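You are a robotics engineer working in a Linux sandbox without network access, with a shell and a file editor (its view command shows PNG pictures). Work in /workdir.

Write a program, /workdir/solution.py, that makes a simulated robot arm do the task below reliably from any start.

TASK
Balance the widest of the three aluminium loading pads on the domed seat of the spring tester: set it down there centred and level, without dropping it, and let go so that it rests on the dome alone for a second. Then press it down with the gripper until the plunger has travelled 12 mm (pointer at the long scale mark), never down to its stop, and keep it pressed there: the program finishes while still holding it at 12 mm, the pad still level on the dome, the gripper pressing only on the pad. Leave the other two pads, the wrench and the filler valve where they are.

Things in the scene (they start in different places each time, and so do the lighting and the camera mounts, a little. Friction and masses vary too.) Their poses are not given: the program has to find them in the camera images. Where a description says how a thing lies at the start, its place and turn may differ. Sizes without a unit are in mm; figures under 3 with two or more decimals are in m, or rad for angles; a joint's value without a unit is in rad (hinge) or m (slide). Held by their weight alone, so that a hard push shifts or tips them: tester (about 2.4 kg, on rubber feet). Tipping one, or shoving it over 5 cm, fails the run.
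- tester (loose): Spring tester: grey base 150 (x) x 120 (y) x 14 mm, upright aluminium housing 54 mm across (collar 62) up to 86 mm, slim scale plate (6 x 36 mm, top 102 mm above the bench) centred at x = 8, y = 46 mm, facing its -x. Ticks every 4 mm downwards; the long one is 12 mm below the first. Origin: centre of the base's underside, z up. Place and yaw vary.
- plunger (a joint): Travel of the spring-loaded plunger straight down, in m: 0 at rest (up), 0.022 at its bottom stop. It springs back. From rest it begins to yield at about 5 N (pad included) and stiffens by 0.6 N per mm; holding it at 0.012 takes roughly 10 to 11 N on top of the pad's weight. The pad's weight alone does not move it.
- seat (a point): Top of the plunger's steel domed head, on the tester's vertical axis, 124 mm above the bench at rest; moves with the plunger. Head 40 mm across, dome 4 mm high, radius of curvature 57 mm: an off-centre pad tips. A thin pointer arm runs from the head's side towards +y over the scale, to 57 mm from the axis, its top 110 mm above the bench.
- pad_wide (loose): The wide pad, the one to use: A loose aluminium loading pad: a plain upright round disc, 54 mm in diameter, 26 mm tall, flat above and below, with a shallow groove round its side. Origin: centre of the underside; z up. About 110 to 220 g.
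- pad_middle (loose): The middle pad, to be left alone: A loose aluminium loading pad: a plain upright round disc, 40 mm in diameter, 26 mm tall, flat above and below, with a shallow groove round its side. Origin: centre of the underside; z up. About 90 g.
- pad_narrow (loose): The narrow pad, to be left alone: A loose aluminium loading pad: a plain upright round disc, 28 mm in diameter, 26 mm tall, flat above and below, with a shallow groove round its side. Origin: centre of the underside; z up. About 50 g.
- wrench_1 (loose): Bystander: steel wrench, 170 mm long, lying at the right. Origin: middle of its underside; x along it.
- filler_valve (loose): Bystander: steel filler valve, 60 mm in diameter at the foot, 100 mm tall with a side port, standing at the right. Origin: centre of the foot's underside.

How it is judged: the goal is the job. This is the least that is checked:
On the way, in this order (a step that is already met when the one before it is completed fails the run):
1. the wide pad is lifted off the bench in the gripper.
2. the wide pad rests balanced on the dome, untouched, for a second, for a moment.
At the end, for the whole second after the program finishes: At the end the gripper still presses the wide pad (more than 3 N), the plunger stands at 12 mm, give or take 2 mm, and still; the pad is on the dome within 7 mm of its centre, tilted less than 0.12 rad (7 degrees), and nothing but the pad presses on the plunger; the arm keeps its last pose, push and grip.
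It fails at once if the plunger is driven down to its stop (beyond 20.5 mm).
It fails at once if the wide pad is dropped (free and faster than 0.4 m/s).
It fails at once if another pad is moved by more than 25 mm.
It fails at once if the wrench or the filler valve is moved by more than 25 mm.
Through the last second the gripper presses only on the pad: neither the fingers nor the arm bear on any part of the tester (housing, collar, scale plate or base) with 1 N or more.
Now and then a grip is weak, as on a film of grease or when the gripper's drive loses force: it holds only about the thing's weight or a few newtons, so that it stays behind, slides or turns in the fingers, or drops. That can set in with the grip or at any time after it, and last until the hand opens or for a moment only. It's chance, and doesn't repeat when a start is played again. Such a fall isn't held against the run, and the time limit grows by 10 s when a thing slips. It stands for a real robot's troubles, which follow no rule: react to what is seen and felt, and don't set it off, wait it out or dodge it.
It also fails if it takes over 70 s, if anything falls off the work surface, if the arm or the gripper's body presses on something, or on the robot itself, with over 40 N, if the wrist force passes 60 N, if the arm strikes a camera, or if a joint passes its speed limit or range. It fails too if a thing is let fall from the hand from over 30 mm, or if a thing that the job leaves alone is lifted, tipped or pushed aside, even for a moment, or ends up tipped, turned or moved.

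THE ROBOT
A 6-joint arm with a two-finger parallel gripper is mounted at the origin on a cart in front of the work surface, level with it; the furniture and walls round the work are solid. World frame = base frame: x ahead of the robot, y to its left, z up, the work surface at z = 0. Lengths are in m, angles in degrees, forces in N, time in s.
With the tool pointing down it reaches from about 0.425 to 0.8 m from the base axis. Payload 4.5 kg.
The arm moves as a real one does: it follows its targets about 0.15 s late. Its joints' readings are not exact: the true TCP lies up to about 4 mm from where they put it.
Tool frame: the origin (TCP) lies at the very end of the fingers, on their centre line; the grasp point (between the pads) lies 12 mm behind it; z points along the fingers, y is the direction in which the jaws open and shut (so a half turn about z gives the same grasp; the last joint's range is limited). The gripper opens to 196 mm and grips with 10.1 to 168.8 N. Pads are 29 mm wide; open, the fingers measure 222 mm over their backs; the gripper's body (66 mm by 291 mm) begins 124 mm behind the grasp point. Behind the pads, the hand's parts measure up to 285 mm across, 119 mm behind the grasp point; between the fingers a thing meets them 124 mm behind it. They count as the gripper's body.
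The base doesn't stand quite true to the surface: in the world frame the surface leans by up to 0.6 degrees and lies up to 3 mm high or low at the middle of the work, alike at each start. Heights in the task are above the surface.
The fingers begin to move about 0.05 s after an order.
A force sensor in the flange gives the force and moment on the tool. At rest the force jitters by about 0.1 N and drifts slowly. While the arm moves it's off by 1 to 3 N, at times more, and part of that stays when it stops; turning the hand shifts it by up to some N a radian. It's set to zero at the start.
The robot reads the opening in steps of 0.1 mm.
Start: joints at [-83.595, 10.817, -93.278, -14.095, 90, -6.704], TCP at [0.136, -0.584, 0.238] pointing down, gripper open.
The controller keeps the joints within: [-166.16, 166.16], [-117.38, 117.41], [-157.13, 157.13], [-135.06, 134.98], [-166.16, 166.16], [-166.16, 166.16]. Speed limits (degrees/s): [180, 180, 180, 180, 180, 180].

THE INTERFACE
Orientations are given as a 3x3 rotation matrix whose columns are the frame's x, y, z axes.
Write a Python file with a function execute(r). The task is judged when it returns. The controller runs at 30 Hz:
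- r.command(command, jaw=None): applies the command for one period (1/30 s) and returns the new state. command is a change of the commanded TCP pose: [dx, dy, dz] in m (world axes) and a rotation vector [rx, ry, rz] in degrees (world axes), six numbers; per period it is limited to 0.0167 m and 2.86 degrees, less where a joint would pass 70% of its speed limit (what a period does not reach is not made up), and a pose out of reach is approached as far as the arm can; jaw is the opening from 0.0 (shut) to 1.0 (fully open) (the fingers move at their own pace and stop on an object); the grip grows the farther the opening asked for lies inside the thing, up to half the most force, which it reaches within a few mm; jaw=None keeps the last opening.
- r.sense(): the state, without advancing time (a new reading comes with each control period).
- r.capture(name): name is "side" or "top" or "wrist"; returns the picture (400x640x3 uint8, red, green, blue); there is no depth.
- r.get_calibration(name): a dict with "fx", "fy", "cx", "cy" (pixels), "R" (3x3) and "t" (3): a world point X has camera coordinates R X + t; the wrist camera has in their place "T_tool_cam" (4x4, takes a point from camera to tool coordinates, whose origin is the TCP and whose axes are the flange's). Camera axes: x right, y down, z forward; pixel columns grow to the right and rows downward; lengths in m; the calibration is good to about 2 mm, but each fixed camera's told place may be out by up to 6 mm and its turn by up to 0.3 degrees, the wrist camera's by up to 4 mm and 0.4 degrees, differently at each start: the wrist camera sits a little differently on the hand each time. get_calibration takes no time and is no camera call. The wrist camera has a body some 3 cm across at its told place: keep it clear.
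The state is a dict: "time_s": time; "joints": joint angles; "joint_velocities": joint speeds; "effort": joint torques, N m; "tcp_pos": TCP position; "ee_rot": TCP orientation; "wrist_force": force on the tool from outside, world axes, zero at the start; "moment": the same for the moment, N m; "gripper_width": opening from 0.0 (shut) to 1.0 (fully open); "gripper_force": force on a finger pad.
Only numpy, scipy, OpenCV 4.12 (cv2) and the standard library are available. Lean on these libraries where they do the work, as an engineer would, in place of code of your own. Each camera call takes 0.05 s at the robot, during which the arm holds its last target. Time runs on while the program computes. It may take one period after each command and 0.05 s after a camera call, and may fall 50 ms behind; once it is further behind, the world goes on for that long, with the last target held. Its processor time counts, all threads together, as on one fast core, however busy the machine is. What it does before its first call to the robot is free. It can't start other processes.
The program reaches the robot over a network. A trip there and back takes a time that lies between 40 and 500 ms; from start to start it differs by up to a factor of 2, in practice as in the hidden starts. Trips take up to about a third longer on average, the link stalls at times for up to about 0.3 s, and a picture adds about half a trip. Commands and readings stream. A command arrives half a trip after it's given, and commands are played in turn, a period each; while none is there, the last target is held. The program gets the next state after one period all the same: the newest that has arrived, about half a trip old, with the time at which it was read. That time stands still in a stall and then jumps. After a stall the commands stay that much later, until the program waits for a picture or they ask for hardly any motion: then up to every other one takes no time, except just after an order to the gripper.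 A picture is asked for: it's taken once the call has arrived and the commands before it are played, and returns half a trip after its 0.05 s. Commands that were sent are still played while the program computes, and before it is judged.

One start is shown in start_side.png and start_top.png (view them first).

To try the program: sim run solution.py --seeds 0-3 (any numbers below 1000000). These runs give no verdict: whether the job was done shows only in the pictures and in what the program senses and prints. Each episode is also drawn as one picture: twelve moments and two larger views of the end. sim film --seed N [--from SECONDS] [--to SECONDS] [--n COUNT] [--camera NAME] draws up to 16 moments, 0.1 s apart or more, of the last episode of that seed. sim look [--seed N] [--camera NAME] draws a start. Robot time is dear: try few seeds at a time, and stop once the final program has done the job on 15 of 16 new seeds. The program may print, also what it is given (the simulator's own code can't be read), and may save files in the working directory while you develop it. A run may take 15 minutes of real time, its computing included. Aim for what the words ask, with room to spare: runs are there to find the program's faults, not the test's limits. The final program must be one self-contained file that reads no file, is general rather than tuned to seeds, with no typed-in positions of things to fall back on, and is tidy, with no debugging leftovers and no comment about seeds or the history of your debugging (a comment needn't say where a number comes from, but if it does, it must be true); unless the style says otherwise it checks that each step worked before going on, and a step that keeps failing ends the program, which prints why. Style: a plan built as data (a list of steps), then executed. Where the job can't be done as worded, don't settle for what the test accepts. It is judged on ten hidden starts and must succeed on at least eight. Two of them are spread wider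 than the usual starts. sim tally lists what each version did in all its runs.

```bash
cd /workdir; ls -la; sim --help; nproc; python3 -V
```

View /workdir/start_side.png

View /workdir/start_top.png

```text
total 700
drwxr-xr-x  3 agent agent   4096 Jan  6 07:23 .
drwxr-xr-x 23 root  root    4096 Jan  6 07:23 ..
drwxr-xr-x  2 agent agent   4096 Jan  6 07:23 pics
-rw-r--r--  1 agent agent 349763 Jan  1  1970 start_side.png
-rw-r--r--  1 agent agent 349699 Jan  1  1970 start_top.png
usage: sim [-h] {run,look,film,tally} ...

positional arguments:
  {run,look,film,tally}

options:
  -h, --help            show this help message and exit
4
Python 3.13.15
```

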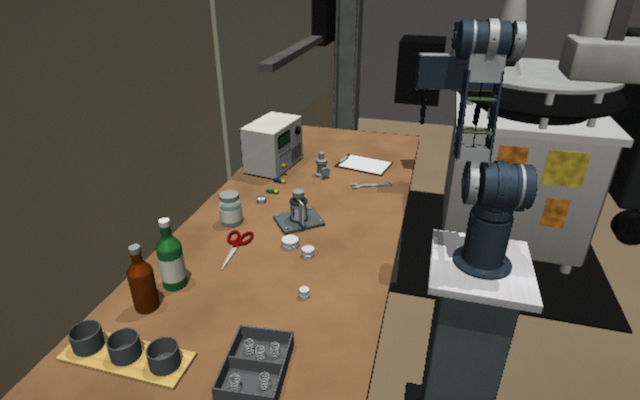

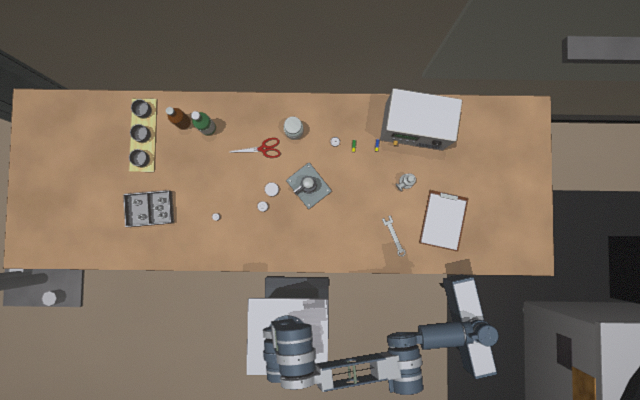

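```bash
cd /workdir; for c in run look film tally; do sim $c --help; done; ls pics; for s in 1 2 3; do sim look --seed $s --camera top; done; sim look --seed 1 --camera wrist
```

```text
usage: sim run [-h] [--seeds SEEDS] [--film] program

positional arguments:
  program

options:
  -h, --help     show this help message and exit
  --seeds SEEDS
  --film
usage: sim look [-h] [--seed SEED] [--camera CAMERA]

options:
  -h, --help       show this help message and exit
  --seed SEED
  --camera CAMERA
usage: sim film [-h] [--seed SEED] [--from START] [--to STOP] [--n N]
                [--camera CAMERA]

options:
  -h, --help       show this help message and exit
  --seed SEED
  --from START
  --to STOP
  --n N
  --camera CAMERA
usage: sim tally [-h] [program]

positional arguments:
  program

options:
  -h, --help  show this help message and exit
picture: /workdir/pics/look_1.png
picture: /workdir/pics/look_2.png
picture: /workdir/pics/look_3.png
picture: /workdir/pics/look_4.png
```

View /workdir/pics/look_1.png

View /workdir/pics/look_2.png

View /workdir/pics/look_3.png

View /workdir/pics/look_4.png

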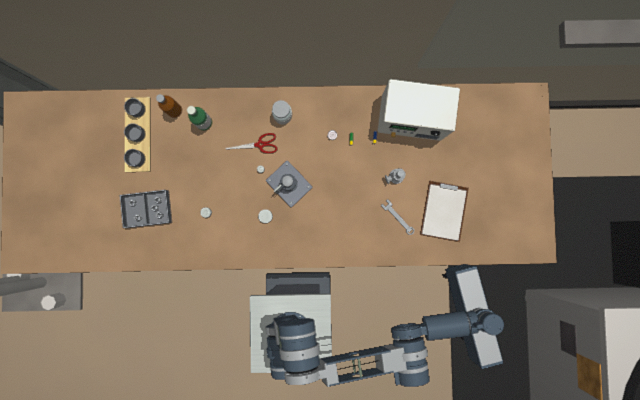

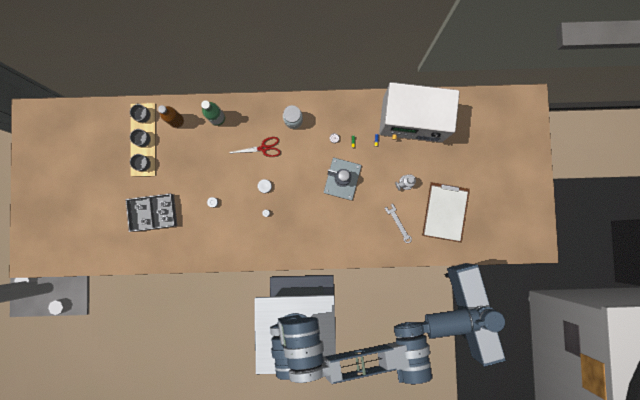

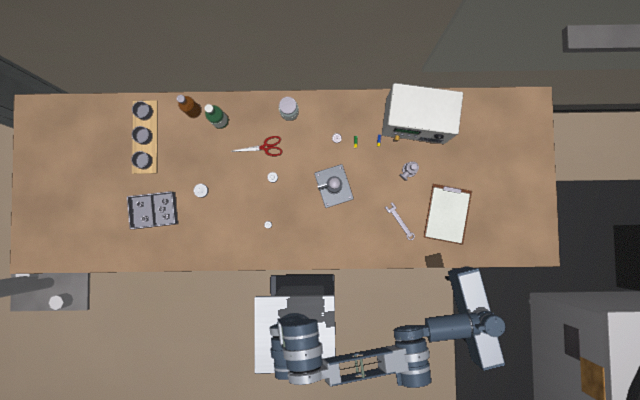

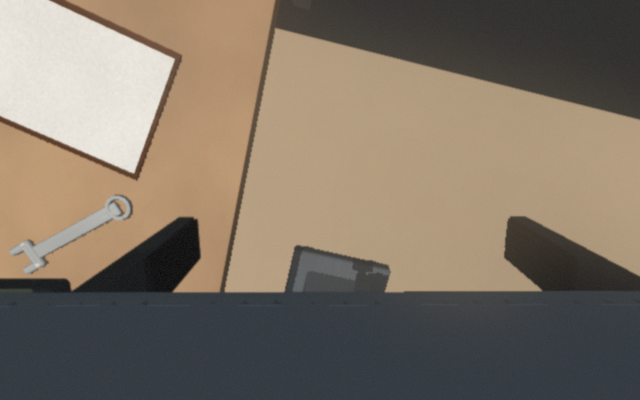

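```bash
cd /workdir; mkdir -p d; cat > probe.py <<'E'
import numpy as np, cv2, pickle
from scipy.spatial.transform import Rotation as Ro
np.set_printoptions(precision=4,suppress=True)
def execute(r):
    s=r.sense(); print(s)
    cal={n:r.get_calibration(n) for n in('top','side','wrist')}; print(cal)
    log=[];pics=[]
    pics.append(('top',r.capture('top'),r.sense()));pics.append(('side',r.capture('side'),r.sense()))
    P=np.array(s['tcp_pos']);R=np.array(s['ee_rot'])
    def go(p,R1,T,jaw=None):
        nonlocal P,R
        n=int(T*30);rv=Ro.from_matrix(R1@R.T).as_rotvec(degrees=True)
        a0=np.arctan2(P[1],P[0]);a1=np.arctan2(p[1],p[0]);r0=np.hypot(*P[:2]);r1=np.hypot(*p[:2]);z0=P[2];u0=0
        for i in range(1,n+1):
            u=(1-np.cos(np.pi*i/n))/2
            a=a0+(a1-a0)*u;rr=r0+(r1-r0)*u
            q=np.array([rr*np.cos(a),rr*np.sin(a),z0+(p[2]-z0)*u])
            log.append((q,r.command([*(q-P),*(rv*(u-u0))],jaw)));P=q;u0=u
        R=R1
        for i in range(25): log.append((P,r.command([0]*6,jaw)))
        pics.append(('wrist',r.capture('wrist'),r.sense()))
        s=r.sense();print(s['time_s'],P,s['tcp_pos'],s['joints'],s['wrist_force'],s['moment'],s['gripper_width'])
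    yaw0=np.degrees(np.arctan2(R[1,0],R[0,0]));print(yaw0)
    def D(y): return Ro.from_euler('z',y,degrees=True).as_matrix()@np.diag([1,-1,-1])
    y=yaw0+77
    go([.55,-.05,.30],D(y),3.5)
    go([.55,.2,.30],D(y),1.5,.4)
    go([.58,.12,.2],D(y),1.2,.27)
    go([.58,-.05,.2],D(y),1.2,0.)
    pics.append(('top',r.capture('top'),r.sense()));pics.append(('side',r.capture('side'),r.sense()))
    pickle.dump((cal,log,pics),open('d/probe.pkl','wb'))
    for i,p in enumerate(pics): cv2.imwrite(f'd/p{i}.png',p[1][...,::-1])
E
sim run probe.py --seeds 1
```

```text
seed 1: ran (14.74 s, 0.07 s of it while the program computed)
  peaks (forces smoothed over 0.04 s; joint_speed as a share of its limit): {'wrist_N': 1.33, 'joint_speed': 0.18}
  printed:
    {'time_s': 0.0, 'joints': array([-83.5944,  10.8451, -93.3217, -14.0732,  90.0004,  -6.7036]), 'joint_velocities': array([-0.0116,  0.0077, -0.0602,  0.0131,  0.0657,  0.0505]), 'effort': array([ -0.254 , -37.2728,  29.2473,  -8.2104,  -0.008 ,   0.0052]), 'tcp_pos': array([ 0.1361, -0.5839,  0.2377]), 'ee_rot': array([[ 0.2268, -0.9739, -0.0002],
           [-0.9739, -0.2268,  0.0016],
           [-0.0016, -0.0002, -1.    ]]), 'wrist_force': array([0., 0., 0.]), 'moment': array([0.008 , 0.0053, 0.003 ]), 'gripper_force': 0.0, 'gripper_width': 1.0001781170483461}
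    {'top': {'fx': 491.83663383433594, 'fy': 491.83663383433594, 'cx': 319.25236384400347, 'cy': 201.3054828890995, 'R': array([[-0.0193, -0.9998, -0.0039],
           [-0.9979,  0.0195, -0.0615],
           [ 0.0616,  0.0027, -0.9981]]), 't': array([-0.1043,  0.5133,  1.932 ])}, 'side': {'fx': 447.9395675660826, 'fy': 447.9395675660826, 'cx': 318.9244480189005, 'cy': 192.00844486629217, 'R': array([[-0.9697, -0.2439, -0.0135],
           [-0.1044,  0.4635, -0.8799],
           [ 0.2209, -0.8519, -0.4749]]), 't': array([0.4688, 0.197 , 1.3959])}, 'wrist': {'fx': 397.90179457708416, 'fy': 397.90179457708416, 'cx': 327.4467519559934, 'cy': 196.6341156820227, 'T_tool_cam': array([[-0.0013, -0.9744, -0.2246,  0.081 ],
           [ 1.    , -0.0013,  0.    , -0.0191],
           [-0.0003, -0.2246,  0.9744, -0.2464],
           [ 0.    ,  0.    ,  0.    ,  1.    ]])}}
    -76.89079172362864
    5.225 [ 0.55 -0.05  0.3 ] [ 0.55   -0.0504  0.3008] [-12.5316   1.9865 -91.7303  -3.8098  90.0093 -12.6402] [ 1.5069  6.3848 -0.1606] [ 0.0419 -0.0095  0.1056] 1.0001781170483461
    7.8667 [0.55 0.2  0.3 ] [0.55   0.1996 0.3008] [ 13.0813   7.049  -86.1835  -3.3202  89.9693  12.9737] [1.8577 6.3587 0.2991] [ 0.0465 -0.0207  0.1104] 0.3997201017811705
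    10.225 [0.58 0.12 0.2 ] [0.5801 0.1195 0.2008] [  4.8641  11.3839 -99.9501 -21.4269  89.9687   4.7544] [1.6998 7.3147 0.381 ] [ 0.0463 -0.0326  0.1344] 0.26979643765903305
    12.6583 [ 0.58 -0.05  0.2 ] [ 0.5801 -0.0504  0.2008] [ -11.8846    9.9179 -101.7691  -21.7799   90.0155  -11.9953] [ 1.6232  7.2378 -0.0274] [ 0.0422 -0.0307  0.1294] 0.002340966921119593
seed 1 drawn, picture: /workdir/pics/film_1_1.png
1 run
```

```bash
cd /workdir; python3 -c "
import cv2,numpy as np
I=[cv2.imread(f'd/p{i}.png') for i in range(2,8)]
cv2.imwrite('d/m.png',np.vstack([np.hstack(I[i:i+2]) for i in (0,2,4)]))
import pickle
cal,log,pics=pickle.load(open('d/probe.pkl','rb'))
np.set_printoptions(precision=4,suppress=True,linewidth=200)
for q,s in log[-75:]: print(round(s['time_s'],3),q,s['tcp_pos'],s['wrist_force'],s['moment'],round(s['gripper_width'],4),round(s['gripper_force'],2))
"
```

View /workdir/d/m.png

```text
9.492 [0.58 0.12 0.2 ] [0.58   0.1197 0.2011] [ 1.7978  7.4198 -0.0298] [ 0.0298 -0.0315  0.1257] 0.2698 0.0
9.525 [0.58 0.12 0.2 ] [0.5801 0.1197 0.2011] [1.682  7.0449 0.1916] [ 0.0398 -0.0315  0.1254] 0.2698 0.0
9.558 [0.58 0.12 0.2 ] [0.5801 0.1197 0.2011] [2.1414 7.323  0.5834] [ 0.0424 -0.032   0.1253] 0.2698 0.0
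9.592 [0.58 0.12 0.2 ] [0.5801 0.1196 0.201 ] [1.8581 7.3663 0.4384] [ 0.0481 -0.0218  0.119 ] 0.2698 0.0
9.625 [0.58 0.12 0.2 ] [0.5801 0.1196 0.201 ] [1.896  7.2483 0.6178] [ 0.0499 -0.0211  0.1218] 0.2698 0.0
9.658 [0.58 0.12 0.2 ] [0.5801 0.1196 0.201 ] [1.4686 7.1691 0.6005] [ 0.0558 -0.0356  0.1284] 0.2698 0.0
9.675 [0.58 0.12 0.2 ] [0.5801 0.1196 0.201 ] [2.0572 7.5972 0.35  ] [ 0.0509 -0.0228  0.1309] 0.2698 0.0
9.725 [0.58 0.12 0.2 ] [0.5801 0.1196 0.201 ] [2.0872 7.1247 0.3654] [ 0.0504 -0.0315  0.1314] 0.2698 0.0
9.758 [0.58 0.12 0.2 ] [0.5801 0.1196 0.2009] [1.6655 7.3311 0.5634] [ 0.0465 -0.0286  0.1357] 0.2698 0.0
9.792 [0.58 0.12 0.2 ] [0.5801 0.1196 0.2009] [1.8436 7.2692 0.6236] [ 0.0498 -0.0273  0.1333] 0.2698 0.0
9.808 [0.58 0.12 0.2 ] [0.5801 0.1196 0.2009] [1.8354 7.2704 0.5639] [ 0.0444 -0.0233  0.1364] 0.2698 0.0
9.842 [0.58 0.12 0.2 ] [0.5801 0.1196 0.2009] [1.7304 7.4185 0.6658] [ 0.0529 -0.031   0.1223] 0.2698 0.0
9.892 [0.58 0.12 0.2 ] [0.5801 0.1196 0.2009] [2.0267 7.2413 0.5648] [ 0.0471 -0.0267  0.1168] 0.2698 0.0
9.925 [0.58 0.12 0.2 ] [0.5801 0.1195 0.2008] [1.6003 7.4277 0.587 ] [ 0.0498 -0.0308  0.1224] 0.2698 0.0
10.25 [0.58   0.1197 0.2   ] [0.5801 0.1195 0.2008] [1.7253 7.1672 0.3749] [ 0.0491 -0.0216  0.1251] 0.2698 0.0
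10.317 [0.5802 0.1187 0.2   ] [0.5801 0.1195 0.2008] [1.773  7.2066 0.5153] [ 0.0465 -0.0284  0.1288] 0.2698 0.0
10.342 [0.5804 0.1171 0.2   ] [0.5801 0.1195 0.2008] [1.8877 7.47   0.3255] [ 0.0516 -0.0228  0.127 ] 0.2698 0.0
10.383 [0.5807 0.1149 0.2   ] [0.5801 0.1195 0.2008] [1.8557 7.2684 0.4362] [ 0.0559 -0.0264  0.1283] 0.2698 0.0
10.417 [0.5811 0.112  0.2   ] [0.5801 0.1195 0.2008] [1.8822 7.6314 0.306 ] [ 0.0441 -0.0303  0.1259] 0.2698 0.0
10.442 [0.5816 0.1086 0.2   ] [0.5801 0.1195 0.2008] [1.9911 7.2855 0.6944] [ 0.0475 -0.0327  0.1255] 0.2698 0.0
10.483 [0.582  0.1046 0.2   ] [0.5801 0.1195 0.2008] [1.5888 7.3477 0.6268] [ 0.0483 -0.0221  0.1355] 0.2698 0.0
10.517 [0.5826 0.1001 0.2   ] [0.5801 0.1195 0.2008] [1.7806 7.3466 0.5654] [ 0.0837 -0.0218  0.123 ] 0.2569 0.0
10.55 [0.5831 0.095  0.2   ] [0.5801 0.1193 0.2008] [1.8138 7.8089 0.2765] [ 0.1112 -0.0104  0.125 ] 0.2318 0.0
10.575 [0.5836 0.0895 0.2   ] [0.5801 0.1189 0.2007] [1.5047 8.1499 0.1037] [ 0.1431 -0.0071  0.1347] 0.2083 0.0
10.6 [0.5842 0.0836 0.2   ] [0.5802 0.1184 0.2007] [2.5311 8.3076 0.0874] [ 0.1596 -0.0111  0.1274] 0.1832 0.0
10.633 [0.5847 0.0773 0.2   ] [0.5803 0.1172 0.2006] [ 1.9137  8.4394 -0.4804] [ 0.1734 -0.006   0.1217] 0.1475 0.0
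10.675 [0.5851 0.0707 0.2   ] [0.5806 0.115  0.2004] [1.1741 8.2596 0.1838] [ 0.1739 -0.0165  0.1323] 0.1018 0.0
10.717 [0.5855 0.0638 0.2   ] [0.581  0.1119 0.2001] [1.2412 8.3114 0.5651] [ 0.1899 -0.0168  0.1301] 0.055 0.0
10.75 [0.5858 0.0567 0.2   ] [0.5814 0.1088 0.1999] [ 1.8852  9.2002 -0.8538] [ 0.1913 -0.0106  0.1263] 0.0275 0.0
10.783 [0.586  0.0495 0.2   ] [0.5818 0.1051 0.1998] [ 2.1409  9.6747 -0.6936] [ 0.086  -0.034   0.1316] 0.0135 0.0
10.808 [0.5862 0.0421 0.2   ] [0.5821 0.1022 0.1998] [ 1.0034  9.1638 -0.6287] [ 0.1506 -0.004   0.1397] 0.0082 0.0
10.85 [0.5862 0.0346 0.2   ] [0.5828 0.0968 0.1998] [ 0.7613 10.1159  0.8341] [ 0.172  -0.0215  0.13  ] 0.0035 0.0
10.883 [0.5861 0.0272 0.2   ] [0.5833 0.0919 0.2   ] [ 1.6009  8.2977 -0.4188] [ 0.177  -0.0155  0.1328] 0.0023 0.0
10.917 [0.586  0.0198 0.2   ] [0.5839 0.0865 0.2001] [2.4583 9.3137 0.6625] [ 0.1756 -0.0327  0.137 ] 0.0023 0.0
10.933 [0.5858 0.0126 0.2   ] [0.5841 0.0836 0.2001] [2.1526 8.9086 1.0575] [ 0.1639 -0.0259  0.1185] 0.0023 0.0
10.967 [0.5855 0.0055 0.2   ] [0.5846 0.0776 0.2002] [1.9984 8.8679 1.8809] [ 0.148  -0.0343  0.1385] 0.0023 0.0
11.008 [ 0.5851 -0.0013  0.2   ] [0.5852 0.0696 0.2003] [ 1.2919  7.7004 -0.0613] [ 0.128  -0.0456  0.1315] 0.0023 0.0
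11.05 [ 0.5846 -0.0079  0.2   ] [0.5856 0.0614 0.2004] [0.7658 7.6179 1.4899] [ 0.0763 -0.0468  0.1328] 0.0023 0.0
11.075 [ 0.5841 -0.0141  0.2   ] [0.5858 0.0564 0.2004] [0.4718 8.1717 1.8364] [ 0.1107 -0.0485  0.1372] 0.0023 0.0
11.108 [ 0.5836 -0.02    0.2   ] [0.586  0.0497 0.2004] [1.4335 7.8432 0.7166] [ 0.1123 -0.0377  0.1312] 0.0023 0.0
11.142 [ 0.5831 -0.0254  0.2   ] [0.5862 0.0427 0.2004] [ 2.1685  8.1844 -0.6513] [ 0.0982 -0.0336  0.125 ] 0.0023 0.0
11.167 [ 0.5825 -0.0304  0.2   ] [0.5862 0.0374 0.2004] [1.9617 7.5111 0.1171] [ 0.0788 -0.0412  0.1285] 0.0023 0.0
11.183 [ 0.582  -0.0348  0.2   ] [0.5862 0.0338 0.2004] [1.6034 8.1232 0.6051] [ 0.0743 -0.0388  0.1337] 0.0023 0.0
11.25 [ 0.5815 -0.0388  0.2   ] [0.586  0.0194 0.2004] [3.0255 7.9528 0.7613] [ 0.0305 -0.0385  0.1301] 0.0023 0.0
11.283 [ 0.5811 -0.0422  0.2   ] [0.5858 0.0123 0.2004] [2.2502 8.1755 0.4464] [ 0.0173 -0.0415  0.1195] 0.0023 0.0
11.308 [ 0.5807 -0.0449  0.2   ] [0.5856 0.0071 0.2004] [1.4978 8.9878 0.721 ] [ 0.0012 -0.0366  0.1287] 0.0023 0.0
11.342 [ 0.5804 -0.0471  0.2   ] [0.5852 0.0003 0.2004] [1.7891 8.8914 0.3462] [-0.0022 -0.0365  0.1403] 0.0023 0.0
11.383 [ 0.5802 -0.0487  0.2   ] [ 0.5847 -0.0078  0.2004] [2.1859 6.8705 0.819 ] [-0.0201 -0.0496  0.1446] 0.0023 0.0
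11.417 [ 0.58   -0.0497  0.2   ] [ 0.5842 -0.014   0.2004] [ 2.8777  7.1748 -1.3626] [-0.0396 -0.0353  0.1331] 0.0023 0.0
11.45 [ 0.58 -0.05  0.2 ] [ 0.5837 -0.0198  0.2004] [ 2.3353  5.8648 -0.5223] [-0.0568 -0.0327  0.1379] 0.0023 0.0
11.475 [ 0.58 -0.05  0.2 ] [ 0.5833 -0.0238  0.2004] [ 2.5374  5.9148 -1.1634] [-0.077  -0.0134  0.1159] 0.0023 0.0
11.517 [ 0.58 -0.05  0.2 ] [ 0.5827 -0.03    0.2004] [ 2.2979  5.5575 -0.315 ] [-0.071  -0.0204  0.1343] 0.0023 0.0
11.55 [ 0.58 -0.05  0.2 ] [ 0.5822 -0.0344  0.2005] [1.6913 5.9851 0.9858] [-0.0691 -0.013   0.1428] 0.0023 0.0
11.583 [ 0.58 -0.05  0.2 ] [ 0.5817 -0.0383  0.2005] [1.4852 6.6626 0.0571] [-0.0773 -0.0171  0.1399] 0.0023 0.0
11.617 [ 0.58 -0.05  0.2 ] [ 0.5813 -0.0416  0.2006] [ 0.5144  5.9936 -0.4365] [-0.0838  0.0005  0.1386] 0.0023 0.0
11.642 [ 0.58 -0.05  0.2 ] [ 0.581  -0.0437  0.2006] [1.6501 5.474  0.0807] [-0.103  -0.0016  0.1277] 0.0023 0.0
11.667 [ 0.58 -0.05  0.2 ] [ 0.5808 -0.0455  0.2006] [ 1.0463  5.0934 -0.4798] [-0.0985  0.0003  0.1322] 0.0023 0.0
11.708 [ 0.58 -0.05  0.2 ] [ 0.5804 -0.0477  0.2007] [ 1.7309  5.6169 -0.406 ] [-0.088   0.0088  0.122 ] 0.0023 0.0
11.733 [ 0.58 -0.05  0.2 ] [ 0.5803 -0.0486  0.2007] [ 1.9924  6.1341 -0.3863] [-0.0687 -0.0031  0.1278] 0.0023 0.0
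11.767 [ 0.58 -0.05  0.2 ] [ 0.5802 -0.0493  0.2007] [ 2.0717  6.9195 -0.0417] [-0.0384 -0.0041  0.1343] 0.0023 0.0
11.808 [ 0.58 -0.05  0.2 ] [ 0.5801 -0.0498  0.2007] [ 1.621   7.2387 -0.4503] [0.0198 0.0001 0.12  ] 0.0023 0.0
11.85 [ 0.58 -0.05  0.2 ] [ 0.5801 -0.05    0.2007] [1.7281 7.005  0.1684] [ 0.0273 -0.0135  0.1238] 0.0023 0.0
11.875 [ 0.58 -0.05  0.2 ] [ 0.5801 -0.0501  0.2007] [ 1.7902  7.2122 -0.1171] [ 0.0338 -0.0146  0.1296] 0.0023 0.0
11.908 [ 0.58 -0.05  0.2 ] [ 0.5801 -0.0501  0.2007] [ 1.9067  7.4137 -0.0661] [ 0.0413 -0.0186  0.1223] 0.0023 0.0
11.95 [ 0.58 -0.05  0.2 ] [ 0.5801 -0.0502  0.2007] [ 1.6738  7.1471 -0.0966] [ 0.0537 -0.0118  0.1312] 0.0023 0.0
11.983 [ 0.58 -0.05  0.2 ] [ 0.5801 -0.0502  0.2008] [ 2.1081  7.1845 -0.3853] [ 0.0454 -0.017   0.1299] 0.0023 0.0
12.017 [ 0.58 -0.05  0.2 ] [ 0.5801 -0.0502  0.2008] [ 1.9893  7.2731 -0.1061] [ 0.0496 -0.0178  0.1214] 0.0023 0.0
12.042 [ 0.58 -0.05  0.2 ] [ 0.5801 -0.0502  0.2008] [ 2.3152  7.13   -0.089 ] [ 0.049  -0.0207  0.1279] 0.0023 0.0
12.075 [ 0.58 -0.05  0.2 ] [ 0.5801 -0.0502  0.2008] [ 1.8299  7.3087 -0.35  ] [ 0.0521 -0.0117  0.1221] 0.0023 0.0
12.108 [ 0.58 -0.05  0.2 ] [ 0.5801 -0.0502  0.2008] [ 1.7722  7.0101 -0.2523] [ 0.0417 -0.0258  0.1146] 0.0023 0.0
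12.142 [ 0.58 -0.05  0.2 ] [ 0.5801 -0.0502  0.2008] [ 1.7025  7.341  -0.3196] [ 0.0527 -0.0141  0.1292] 0.0023 0.0
12.167 [ 0.58 -0.05  0.2 ] [ 0.5801 -0.0503  0.2008] [ 1.8081  7.1895 -0.2813] [ 0.0505 -0.0198  0.126 ] 0.0023 0.0
12.2 [ 0.58 -0.05  0.2 ] [ 0.5801 -0.0503  0.2008] [ 1.9587  7.5204 -0.4962] [ 0.0493 -0.0204  0.1341] 0.0023 0.0
12.242 [ 0.58 -0.05  0.2 ] [ 0.5801 -0.0503  0.2008] [1.9609 7.1718 0.1201] [ 0.0475 -0.0216  0.1331] 0.0023 0.0
12.283 [ 0.58 -0.05  0.2 ] [ 0.5801 -0.0503  0.2008] [ 2.0641  7.2971 -0.194 ] [ 0.0412 -0.0169  0.1255] 0.0023 0.0
```

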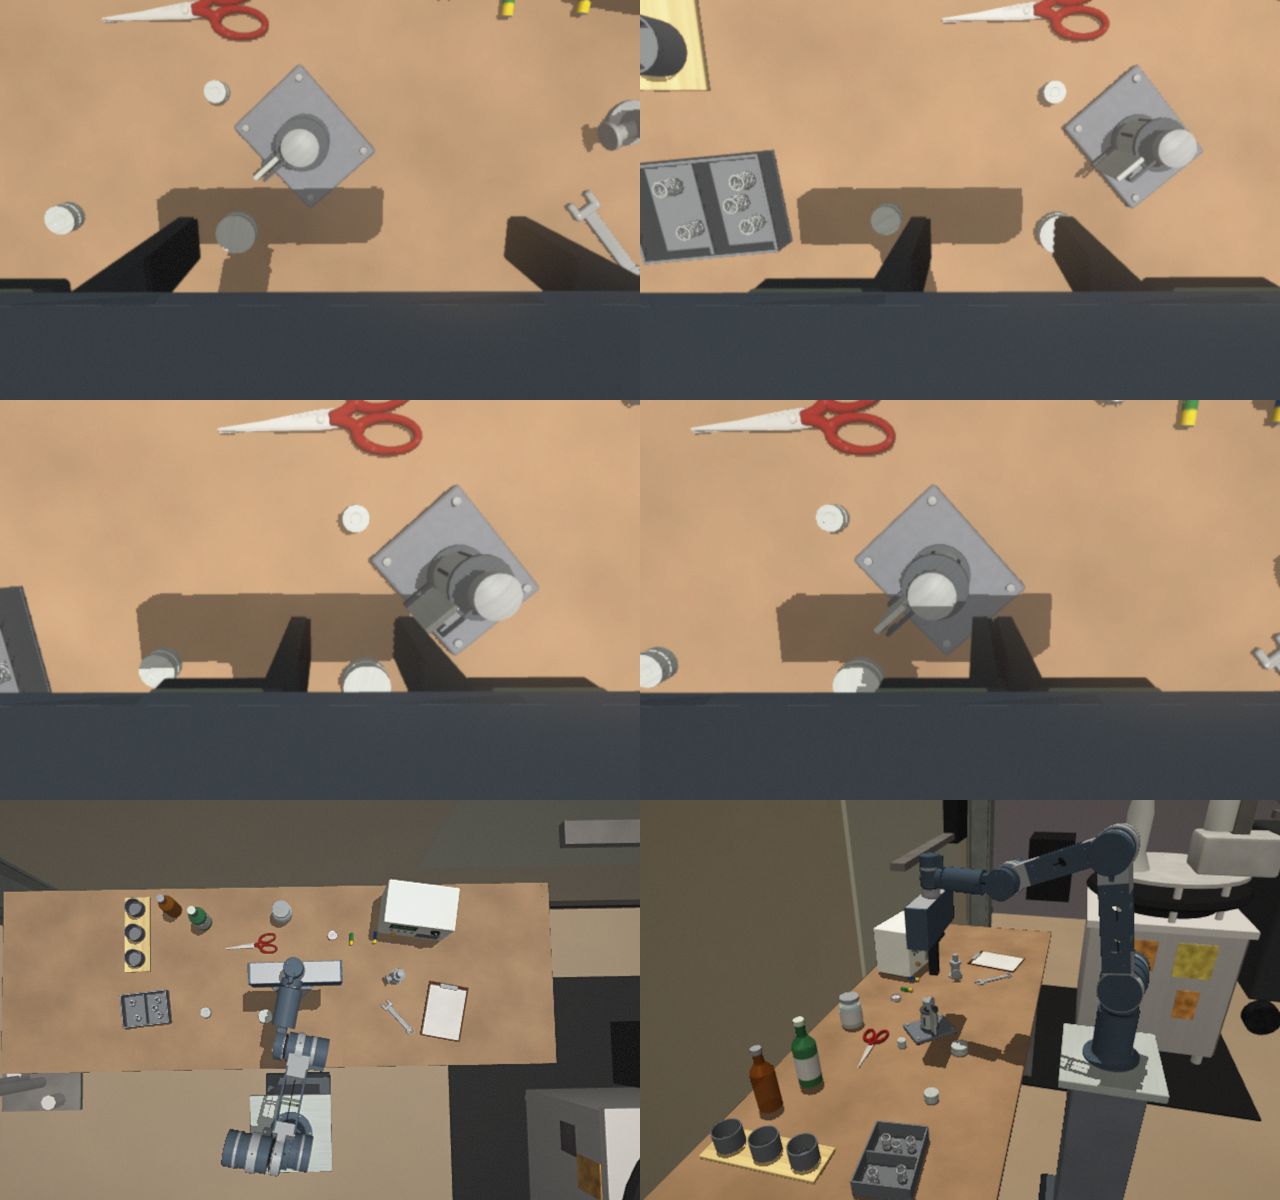

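```bash
cd /workdir; for s in $(seq 4 27); do sim look --seed $s --camera top >/dev/null; done; ls pics; python3 -c "
import cv2,numpy as np
I=[cv2.imread(f'pics/look_{i}.png')[80:280,120:480] for i in range(5,29)]
cv2.imwrite('d/m.png',np.vstack([np.hstack(I[i:i+4]) for i in range(0,24,4)]))
a=cv2.imread('d/p5.png')[100:300,220:420];b=cv2.imread('d/p4.png')[100:300,350:550];c=cv2.imread('d/p2.png')[100:300,150:350];d=cv2.imread('d/p2.png')[120:320,0:200]
cv2.imwrite('d/z.png',cv2.resize(np.vstack([np.hstack([a,b]),np.hstack([c,d])]),None,fx=3.5,fy=3.5,interpolation=cv2.INTER_CUBIC))
"
```

View /workdir/d/m.png

View /workdir/d/z.png

```text
film_1_1.png
look_1.png
look_10.png
look_11.png
look_12.png
look_13.png
look_14.png
look_15.png
look_16.png
look_17.png
look_18.png
look_19.png
look_2.png
look_20.png
look_21.png
look_22.png
look_23.png
look_24.png
look_25.png
look_26.png
look_27.png
look_28.png
look_3.png
look_4.png
look_5.png
look_6.png
look_7.png
look_8.png
look_9.png
```

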